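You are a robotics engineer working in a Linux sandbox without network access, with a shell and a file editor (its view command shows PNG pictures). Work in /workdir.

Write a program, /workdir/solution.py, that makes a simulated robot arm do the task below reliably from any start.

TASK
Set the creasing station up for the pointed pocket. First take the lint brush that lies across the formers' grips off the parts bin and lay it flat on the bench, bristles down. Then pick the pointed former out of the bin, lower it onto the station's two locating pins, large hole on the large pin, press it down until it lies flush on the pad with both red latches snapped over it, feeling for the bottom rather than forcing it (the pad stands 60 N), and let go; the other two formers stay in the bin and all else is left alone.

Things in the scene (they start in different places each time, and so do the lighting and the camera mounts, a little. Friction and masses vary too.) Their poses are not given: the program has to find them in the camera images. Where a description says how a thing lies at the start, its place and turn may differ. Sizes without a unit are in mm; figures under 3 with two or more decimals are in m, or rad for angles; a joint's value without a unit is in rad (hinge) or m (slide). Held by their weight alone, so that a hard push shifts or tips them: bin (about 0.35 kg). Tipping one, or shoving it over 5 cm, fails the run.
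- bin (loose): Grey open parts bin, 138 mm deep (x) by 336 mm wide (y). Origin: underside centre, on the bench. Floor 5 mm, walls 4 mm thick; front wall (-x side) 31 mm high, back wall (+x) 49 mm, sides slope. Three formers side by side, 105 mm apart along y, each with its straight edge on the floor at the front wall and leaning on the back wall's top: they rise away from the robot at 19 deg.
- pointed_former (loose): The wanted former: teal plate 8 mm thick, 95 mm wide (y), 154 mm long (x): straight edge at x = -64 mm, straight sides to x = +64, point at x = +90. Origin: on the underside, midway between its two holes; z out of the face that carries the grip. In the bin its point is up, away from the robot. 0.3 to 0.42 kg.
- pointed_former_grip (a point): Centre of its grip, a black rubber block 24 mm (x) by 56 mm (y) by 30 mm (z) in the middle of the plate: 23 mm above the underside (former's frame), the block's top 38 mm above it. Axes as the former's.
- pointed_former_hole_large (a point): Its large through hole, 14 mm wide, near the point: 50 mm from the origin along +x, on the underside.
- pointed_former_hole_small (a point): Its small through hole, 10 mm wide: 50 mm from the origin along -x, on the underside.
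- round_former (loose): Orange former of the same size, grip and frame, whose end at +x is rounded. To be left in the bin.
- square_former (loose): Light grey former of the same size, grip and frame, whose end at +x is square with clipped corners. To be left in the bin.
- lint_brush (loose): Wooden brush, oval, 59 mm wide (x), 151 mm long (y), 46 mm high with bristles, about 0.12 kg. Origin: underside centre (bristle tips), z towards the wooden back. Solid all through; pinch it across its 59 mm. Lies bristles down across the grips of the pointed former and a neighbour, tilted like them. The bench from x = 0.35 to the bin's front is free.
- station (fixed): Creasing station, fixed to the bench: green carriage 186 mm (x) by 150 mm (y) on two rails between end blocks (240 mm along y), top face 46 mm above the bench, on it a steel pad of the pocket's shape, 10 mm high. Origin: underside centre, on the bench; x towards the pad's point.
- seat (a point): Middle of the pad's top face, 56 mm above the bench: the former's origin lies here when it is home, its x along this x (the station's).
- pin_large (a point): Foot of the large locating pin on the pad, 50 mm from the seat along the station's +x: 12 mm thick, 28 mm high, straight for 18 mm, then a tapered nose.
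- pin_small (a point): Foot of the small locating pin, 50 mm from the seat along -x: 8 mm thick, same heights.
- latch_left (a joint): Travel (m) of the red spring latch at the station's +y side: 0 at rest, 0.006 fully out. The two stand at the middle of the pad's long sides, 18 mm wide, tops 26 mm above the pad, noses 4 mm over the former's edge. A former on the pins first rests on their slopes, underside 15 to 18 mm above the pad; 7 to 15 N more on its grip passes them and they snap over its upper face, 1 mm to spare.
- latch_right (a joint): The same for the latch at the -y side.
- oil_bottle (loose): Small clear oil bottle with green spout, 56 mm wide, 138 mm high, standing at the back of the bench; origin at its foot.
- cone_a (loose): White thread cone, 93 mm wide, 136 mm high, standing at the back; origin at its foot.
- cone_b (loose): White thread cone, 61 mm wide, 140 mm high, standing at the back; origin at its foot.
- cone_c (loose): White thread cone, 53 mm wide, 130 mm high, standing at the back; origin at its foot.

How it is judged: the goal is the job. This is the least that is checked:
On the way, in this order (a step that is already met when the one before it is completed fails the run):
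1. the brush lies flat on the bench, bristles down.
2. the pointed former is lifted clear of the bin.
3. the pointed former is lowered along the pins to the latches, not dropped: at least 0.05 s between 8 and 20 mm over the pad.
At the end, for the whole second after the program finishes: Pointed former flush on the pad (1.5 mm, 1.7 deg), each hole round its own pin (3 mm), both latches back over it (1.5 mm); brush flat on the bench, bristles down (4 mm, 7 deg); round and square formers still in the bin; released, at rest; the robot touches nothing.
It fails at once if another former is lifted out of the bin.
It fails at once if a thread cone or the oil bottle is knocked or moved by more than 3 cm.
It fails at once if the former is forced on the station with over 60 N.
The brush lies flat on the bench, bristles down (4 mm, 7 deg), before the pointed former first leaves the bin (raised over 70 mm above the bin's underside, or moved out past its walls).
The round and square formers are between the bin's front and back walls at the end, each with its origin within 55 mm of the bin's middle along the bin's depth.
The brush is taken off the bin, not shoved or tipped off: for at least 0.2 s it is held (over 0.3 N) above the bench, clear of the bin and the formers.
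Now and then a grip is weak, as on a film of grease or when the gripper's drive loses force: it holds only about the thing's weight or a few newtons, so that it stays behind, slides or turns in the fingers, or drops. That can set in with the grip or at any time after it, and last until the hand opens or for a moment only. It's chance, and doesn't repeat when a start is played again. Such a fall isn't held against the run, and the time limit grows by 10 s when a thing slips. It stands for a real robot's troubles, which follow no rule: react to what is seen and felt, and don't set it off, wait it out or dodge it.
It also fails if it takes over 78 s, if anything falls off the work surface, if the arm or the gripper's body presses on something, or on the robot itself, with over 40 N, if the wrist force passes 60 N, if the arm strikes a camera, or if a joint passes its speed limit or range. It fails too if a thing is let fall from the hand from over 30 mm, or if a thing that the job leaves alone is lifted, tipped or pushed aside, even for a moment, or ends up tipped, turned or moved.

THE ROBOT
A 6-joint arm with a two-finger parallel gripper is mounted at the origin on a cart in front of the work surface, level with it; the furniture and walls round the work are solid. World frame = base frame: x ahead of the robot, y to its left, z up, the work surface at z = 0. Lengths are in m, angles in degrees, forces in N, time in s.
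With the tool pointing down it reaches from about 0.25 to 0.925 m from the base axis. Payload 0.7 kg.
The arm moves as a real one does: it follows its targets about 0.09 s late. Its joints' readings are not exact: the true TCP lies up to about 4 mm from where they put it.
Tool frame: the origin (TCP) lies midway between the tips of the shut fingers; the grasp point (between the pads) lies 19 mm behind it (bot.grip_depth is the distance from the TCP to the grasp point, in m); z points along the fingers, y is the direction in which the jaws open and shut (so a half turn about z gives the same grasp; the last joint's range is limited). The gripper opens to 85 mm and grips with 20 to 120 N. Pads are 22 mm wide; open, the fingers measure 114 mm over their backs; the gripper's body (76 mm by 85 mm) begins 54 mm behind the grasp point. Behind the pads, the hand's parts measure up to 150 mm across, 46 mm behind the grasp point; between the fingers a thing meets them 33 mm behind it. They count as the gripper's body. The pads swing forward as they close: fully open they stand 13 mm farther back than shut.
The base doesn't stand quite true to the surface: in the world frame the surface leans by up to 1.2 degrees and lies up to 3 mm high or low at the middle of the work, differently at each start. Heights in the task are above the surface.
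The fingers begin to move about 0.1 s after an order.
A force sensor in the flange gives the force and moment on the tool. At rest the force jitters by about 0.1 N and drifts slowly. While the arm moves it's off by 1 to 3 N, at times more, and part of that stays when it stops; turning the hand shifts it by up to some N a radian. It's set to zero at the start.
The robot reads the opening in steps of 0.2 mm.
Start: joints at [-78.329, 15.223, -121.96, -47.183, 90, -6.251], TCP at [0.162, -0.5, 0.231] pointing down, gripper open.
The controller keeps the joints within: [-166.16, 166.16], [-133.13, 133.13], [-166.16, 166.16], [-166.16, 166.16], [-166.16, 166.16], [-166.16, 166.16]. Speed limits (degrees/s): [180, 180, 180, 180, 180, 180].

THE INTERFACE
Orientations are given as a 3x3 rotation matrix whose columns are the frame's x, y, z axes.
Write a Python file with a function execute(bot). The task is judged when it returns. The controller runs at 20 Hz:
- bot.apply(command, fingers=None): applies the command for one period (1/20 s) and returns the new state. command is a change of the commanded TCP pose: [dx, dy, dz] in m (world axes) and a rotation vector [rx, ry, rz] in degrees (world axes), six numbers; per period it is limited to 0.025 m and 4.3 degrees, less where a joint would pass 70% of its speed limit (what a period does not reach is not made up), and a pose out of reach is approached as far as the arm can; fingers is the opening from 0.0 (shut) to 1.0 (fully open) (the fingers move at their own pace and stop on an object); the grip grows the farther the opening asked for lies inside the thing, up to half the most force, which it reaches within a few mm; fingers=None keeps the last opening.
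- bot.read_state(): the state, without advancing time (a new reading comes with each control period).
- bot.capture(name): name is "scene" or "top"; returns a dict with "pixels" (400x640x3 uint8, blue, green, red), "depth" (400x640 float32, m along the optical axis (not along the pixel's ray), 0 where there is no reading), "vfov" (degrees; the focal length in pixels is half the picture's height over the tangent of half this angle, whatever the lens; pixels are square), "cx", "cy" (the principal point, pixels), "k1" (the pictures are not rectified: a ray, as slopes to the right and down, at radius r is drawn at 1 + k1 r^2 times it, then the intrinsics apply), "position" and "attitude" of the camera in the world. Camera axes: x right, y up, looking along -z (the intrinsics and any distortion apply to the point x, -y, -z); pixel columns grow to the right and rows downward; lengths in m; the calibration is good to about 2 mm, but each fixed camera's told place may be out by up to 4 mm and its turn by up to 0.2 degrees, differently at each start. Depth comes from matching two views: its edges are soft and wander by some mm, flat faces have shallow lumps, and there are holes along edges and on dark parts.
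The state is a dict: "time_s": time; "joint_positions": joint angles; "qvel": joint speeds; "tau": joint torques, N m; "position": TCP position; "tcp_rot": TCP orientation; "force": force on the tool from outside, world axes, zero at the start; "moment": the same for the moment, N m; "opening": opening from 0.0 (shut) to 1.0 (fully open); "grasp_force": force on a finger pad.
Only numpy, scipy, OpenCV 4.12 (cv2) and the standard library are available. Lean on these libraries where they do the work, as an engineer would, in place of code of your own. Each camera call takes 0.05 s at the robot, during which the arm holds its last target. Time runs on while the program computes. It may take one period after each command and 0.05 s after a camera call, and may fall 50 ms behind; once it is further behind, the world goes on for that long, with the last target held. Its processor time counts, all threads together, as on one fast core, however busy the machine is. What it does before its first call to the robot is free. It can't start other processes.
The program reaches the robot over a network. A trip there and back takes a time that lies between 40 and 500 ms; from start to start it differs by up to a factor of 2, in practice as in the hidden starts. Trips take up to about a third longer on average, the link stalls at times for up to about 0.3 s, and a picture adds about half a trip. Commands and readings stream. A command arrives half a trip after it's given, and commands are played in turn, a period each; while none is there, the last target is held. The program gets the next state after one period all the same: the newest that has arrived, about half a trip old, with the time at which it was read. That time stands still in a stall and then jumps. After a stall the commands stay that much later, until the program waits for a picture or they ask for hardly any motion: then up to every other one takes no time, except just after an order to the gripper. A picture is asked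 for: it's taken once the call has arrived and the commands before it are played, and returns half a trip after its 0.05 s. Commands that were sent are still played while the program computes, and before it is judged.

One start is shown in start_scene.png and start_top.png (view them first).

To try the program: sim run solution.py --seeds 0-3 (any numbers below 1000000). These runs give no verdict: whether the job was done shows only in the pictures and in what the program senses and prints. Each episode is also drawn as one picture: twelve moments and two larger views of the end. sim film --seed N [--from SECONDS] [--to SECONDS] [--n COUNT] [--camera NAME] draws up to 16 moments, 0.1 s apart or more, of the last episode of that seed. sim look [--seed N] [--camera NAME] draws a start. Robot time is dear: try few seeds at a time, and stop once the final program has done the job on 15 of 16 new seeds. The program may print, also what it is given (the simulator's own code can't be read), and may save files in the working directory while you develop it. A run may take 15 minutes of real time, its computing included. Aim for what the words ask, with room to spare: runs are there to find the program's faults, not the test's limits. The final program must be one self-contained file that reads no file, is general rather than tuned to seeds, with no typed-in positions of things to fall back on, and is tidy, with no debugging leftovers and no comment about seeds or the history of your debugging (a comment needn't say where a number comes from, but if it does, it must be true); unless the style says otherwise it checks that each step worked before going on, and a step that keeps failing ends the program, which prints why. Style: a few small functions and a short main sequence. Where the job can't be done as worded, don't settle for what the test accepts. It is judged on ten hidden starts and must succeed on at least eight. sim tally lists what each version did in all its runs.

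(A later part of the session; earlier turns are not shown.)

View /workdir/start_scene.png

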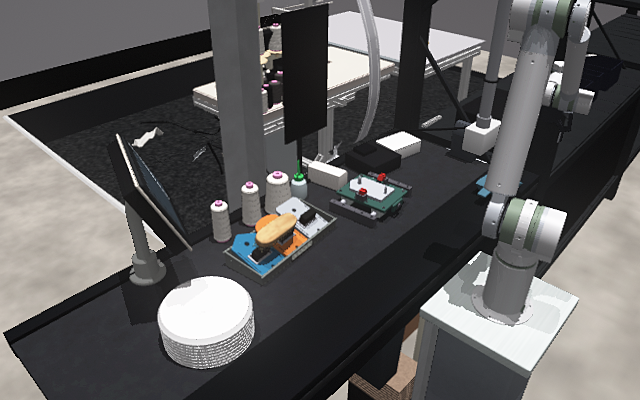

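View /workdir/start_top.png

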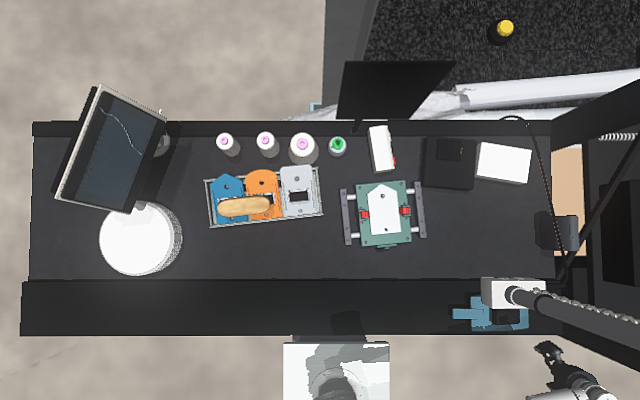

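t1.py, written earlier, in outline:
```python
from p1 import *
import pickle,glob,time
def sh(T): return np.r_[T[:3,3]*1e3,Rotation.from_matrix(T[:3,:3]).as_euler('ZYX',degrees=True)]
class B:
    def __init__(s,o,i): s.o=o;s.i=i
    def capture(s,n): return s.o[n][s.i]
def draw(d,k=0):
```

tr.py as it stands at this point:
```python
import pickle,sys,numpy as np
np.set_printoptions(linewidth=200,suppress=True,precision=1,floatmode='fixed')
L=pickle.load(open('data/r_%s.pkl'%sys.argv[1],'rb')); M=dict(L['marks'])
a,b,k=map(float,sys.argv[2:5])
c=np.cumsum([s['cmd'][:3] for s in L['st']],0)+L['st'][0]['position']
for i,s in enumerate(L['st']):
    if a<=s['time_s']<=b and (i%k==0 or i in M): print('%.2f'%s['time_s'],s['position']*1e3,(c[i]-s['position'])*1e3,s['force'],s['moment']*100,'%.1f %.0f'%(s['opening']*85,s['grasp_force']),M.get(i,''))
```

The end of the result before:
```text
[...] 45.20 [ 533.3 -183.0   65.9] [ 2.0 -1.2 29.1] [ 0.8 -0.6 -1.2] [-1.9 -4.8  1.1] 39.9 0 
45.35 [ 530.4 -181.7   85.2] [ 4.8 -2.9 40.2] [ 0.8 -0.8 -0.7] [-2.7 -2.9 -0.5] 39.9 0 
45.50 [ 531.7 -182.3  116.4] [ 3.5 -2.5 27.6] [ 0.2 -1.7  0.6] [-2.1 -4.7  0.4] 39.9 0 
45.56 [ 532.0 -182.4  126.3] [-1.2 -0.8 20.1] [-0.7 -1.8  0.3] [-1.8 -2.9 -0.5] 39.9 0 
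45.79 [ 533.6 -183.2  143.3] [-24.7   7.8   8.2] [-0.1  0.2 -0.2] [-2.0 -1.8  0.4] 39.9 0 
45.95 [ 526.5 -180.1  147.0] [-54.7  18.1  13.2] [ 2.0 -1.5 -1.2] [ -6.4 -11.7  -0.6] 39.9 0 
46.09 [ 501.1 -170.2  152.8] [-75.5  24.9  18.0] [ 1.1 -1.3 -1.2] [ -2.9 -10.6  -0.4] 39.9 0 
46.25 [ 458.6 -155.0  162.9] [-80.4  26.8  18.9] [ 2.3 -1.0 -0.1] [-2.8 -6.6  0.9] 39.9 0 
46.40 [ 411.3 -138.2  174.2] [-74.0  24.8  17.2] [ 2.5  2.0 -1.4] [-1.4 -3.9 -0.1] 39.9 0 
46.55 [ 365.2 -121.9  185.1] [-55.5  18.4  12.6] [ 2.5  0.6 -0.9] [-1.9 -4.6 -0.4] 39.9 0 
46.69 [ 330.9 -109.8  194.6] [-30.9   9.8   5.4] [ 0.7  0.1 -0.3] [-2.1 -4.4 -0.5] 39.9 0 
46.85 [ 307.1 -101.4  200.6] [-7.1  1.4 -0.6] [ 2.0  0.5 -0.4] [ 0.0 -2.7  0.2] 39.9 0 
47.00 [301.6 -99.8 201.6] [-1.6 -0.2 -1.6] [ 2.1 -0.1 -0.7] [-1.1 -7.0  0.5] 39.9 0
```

View /workdir/pics/film_8_0.png

```bash
cd /workdir; cat > t3.py <<'E'
from t1 import *
import sys
L=pickle.load(open('data/r_%s.pkl'%sys.argv[1],'rb')); S=L['shots']
class R:
    i=0
    def capture(s,n): s.i+=1; return S[s.i-1][2]
e=Eyes(R()); ims=[]; Si=np.linalg.inv(e.seat)
for k in range(6,len(S),2):
    v=e.views([S[k][2],S[k+1][2]]); st=L['st'][S[k][1]-1]
    T=pose(st['position'],st['tcp_rot'])
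    g=None
    if st['grasp_force']>5: g=T@np.linalg.inv(pose([0,0,.012],axes(np.array([0,0,-1]),[0,-1,0])))
    f=e.find_former(v,g); print(k,sh(Si@f),sh(np.linalg.inv(f)@T)); edge_stats(DBG[-1])
    ims.append(np.vstack([draw(DBG[-1],0),draw(DBG[-1],1)]))
while len(ims)%3: ims.append(ims[0]*0)
cv2.imwrite('a.png',np.vstack([np.hstack(ims[i:i+3]) for i in range(0,len(ims),3)]))
E
python3 t3.py 515736
```

View /workdir/a.png

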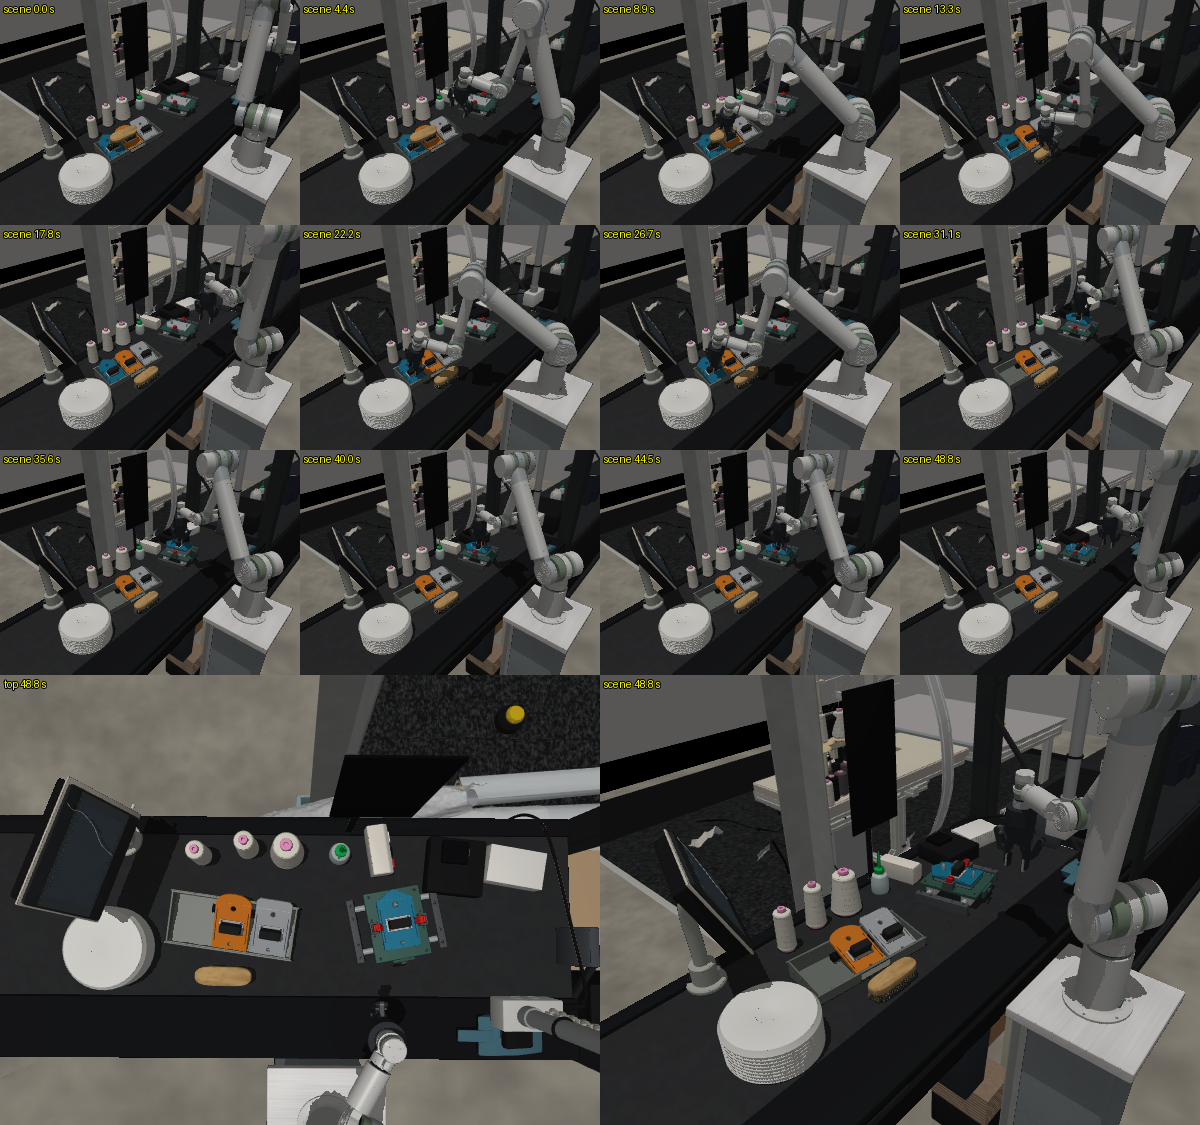

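```text
6 [109.55 534.2  -25.77 -18.66 -17.27   1.84] [-119.82 -479.62  231.68  -82.43   -0.22  162.53]
   edges [(28, -0.03), (39, 0.04), (15, -0.01), (15, 0.22), (39, 0.04)]
   edges [None, (36, 0.05), (15, -0.13), (15, -0.19), (36, -0.05)]
8 [ 0.3  -2.97 33.18  0.09 -1.88 -0.95] [  2.72   0.52  24.54 -90.08   0.7  178.35]
   edges [(8, 0.15), (6, -0.07), (14, 0.22), (15, 0.17), (39, 0.04)]
   edges [(28, 0.13), (19, 0.31), (15, 0.03), (15, -0.05), (39, 0.03)]
10 [-0.91  0.81 36.37 -0.12 -0.01 -0.68] [ -0.67   0.73  14.14 -90.14   1.69 178.11]
   edges [(9, 0.24), (4, 0.02), (9, 0.35), (15, 0.1), (39, 0.04)]
   edges [(28, 0.18), (19, 0.11), (15, 0.01), (15, 0.01), (39, 0.02)]
12 [ 1.91  1.58 37.44 -0.2   0.31 -0.14] [  0.6    1.29  14.57 -89.64   1.61 178.54]
   edges [(9, 0.06), (4, -0.07), (10, 0.48), (15, 0.29), (39, 0.1)]
   edges [(27, 0.37), (19, 0.17), (15, -0.04), (15, -0.2), (39, 0.01)]
14 [ 1.97 -0.88  0.07 -0.2   0.3   0.21] [  0.02   1.34  14.25 -89.76   1.3  179.02]
   edges [(8, 0.1), (5, -0.06), (9, 0.18), (15, 0.11), (38, 0.01)]
   edges [(28, 0.04), (20, 0.08), (13, 0.02), (15, 0.03), (30, 0.02)]
16 [ 1.5  -0.71  0.05 -0.76  0.32  0.6 ] [-217.07  129.31  144.11  -99.86   -1.42 -179.48]
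   edges [(28, 0.3), (38, 0.09), (15, 0.09), (15, 0.14), (38, -0.06)]
   edges [(28, -0.4), (22, -0.21), (14, 0.06), (15, 0.09), (30, 0.09)]
```

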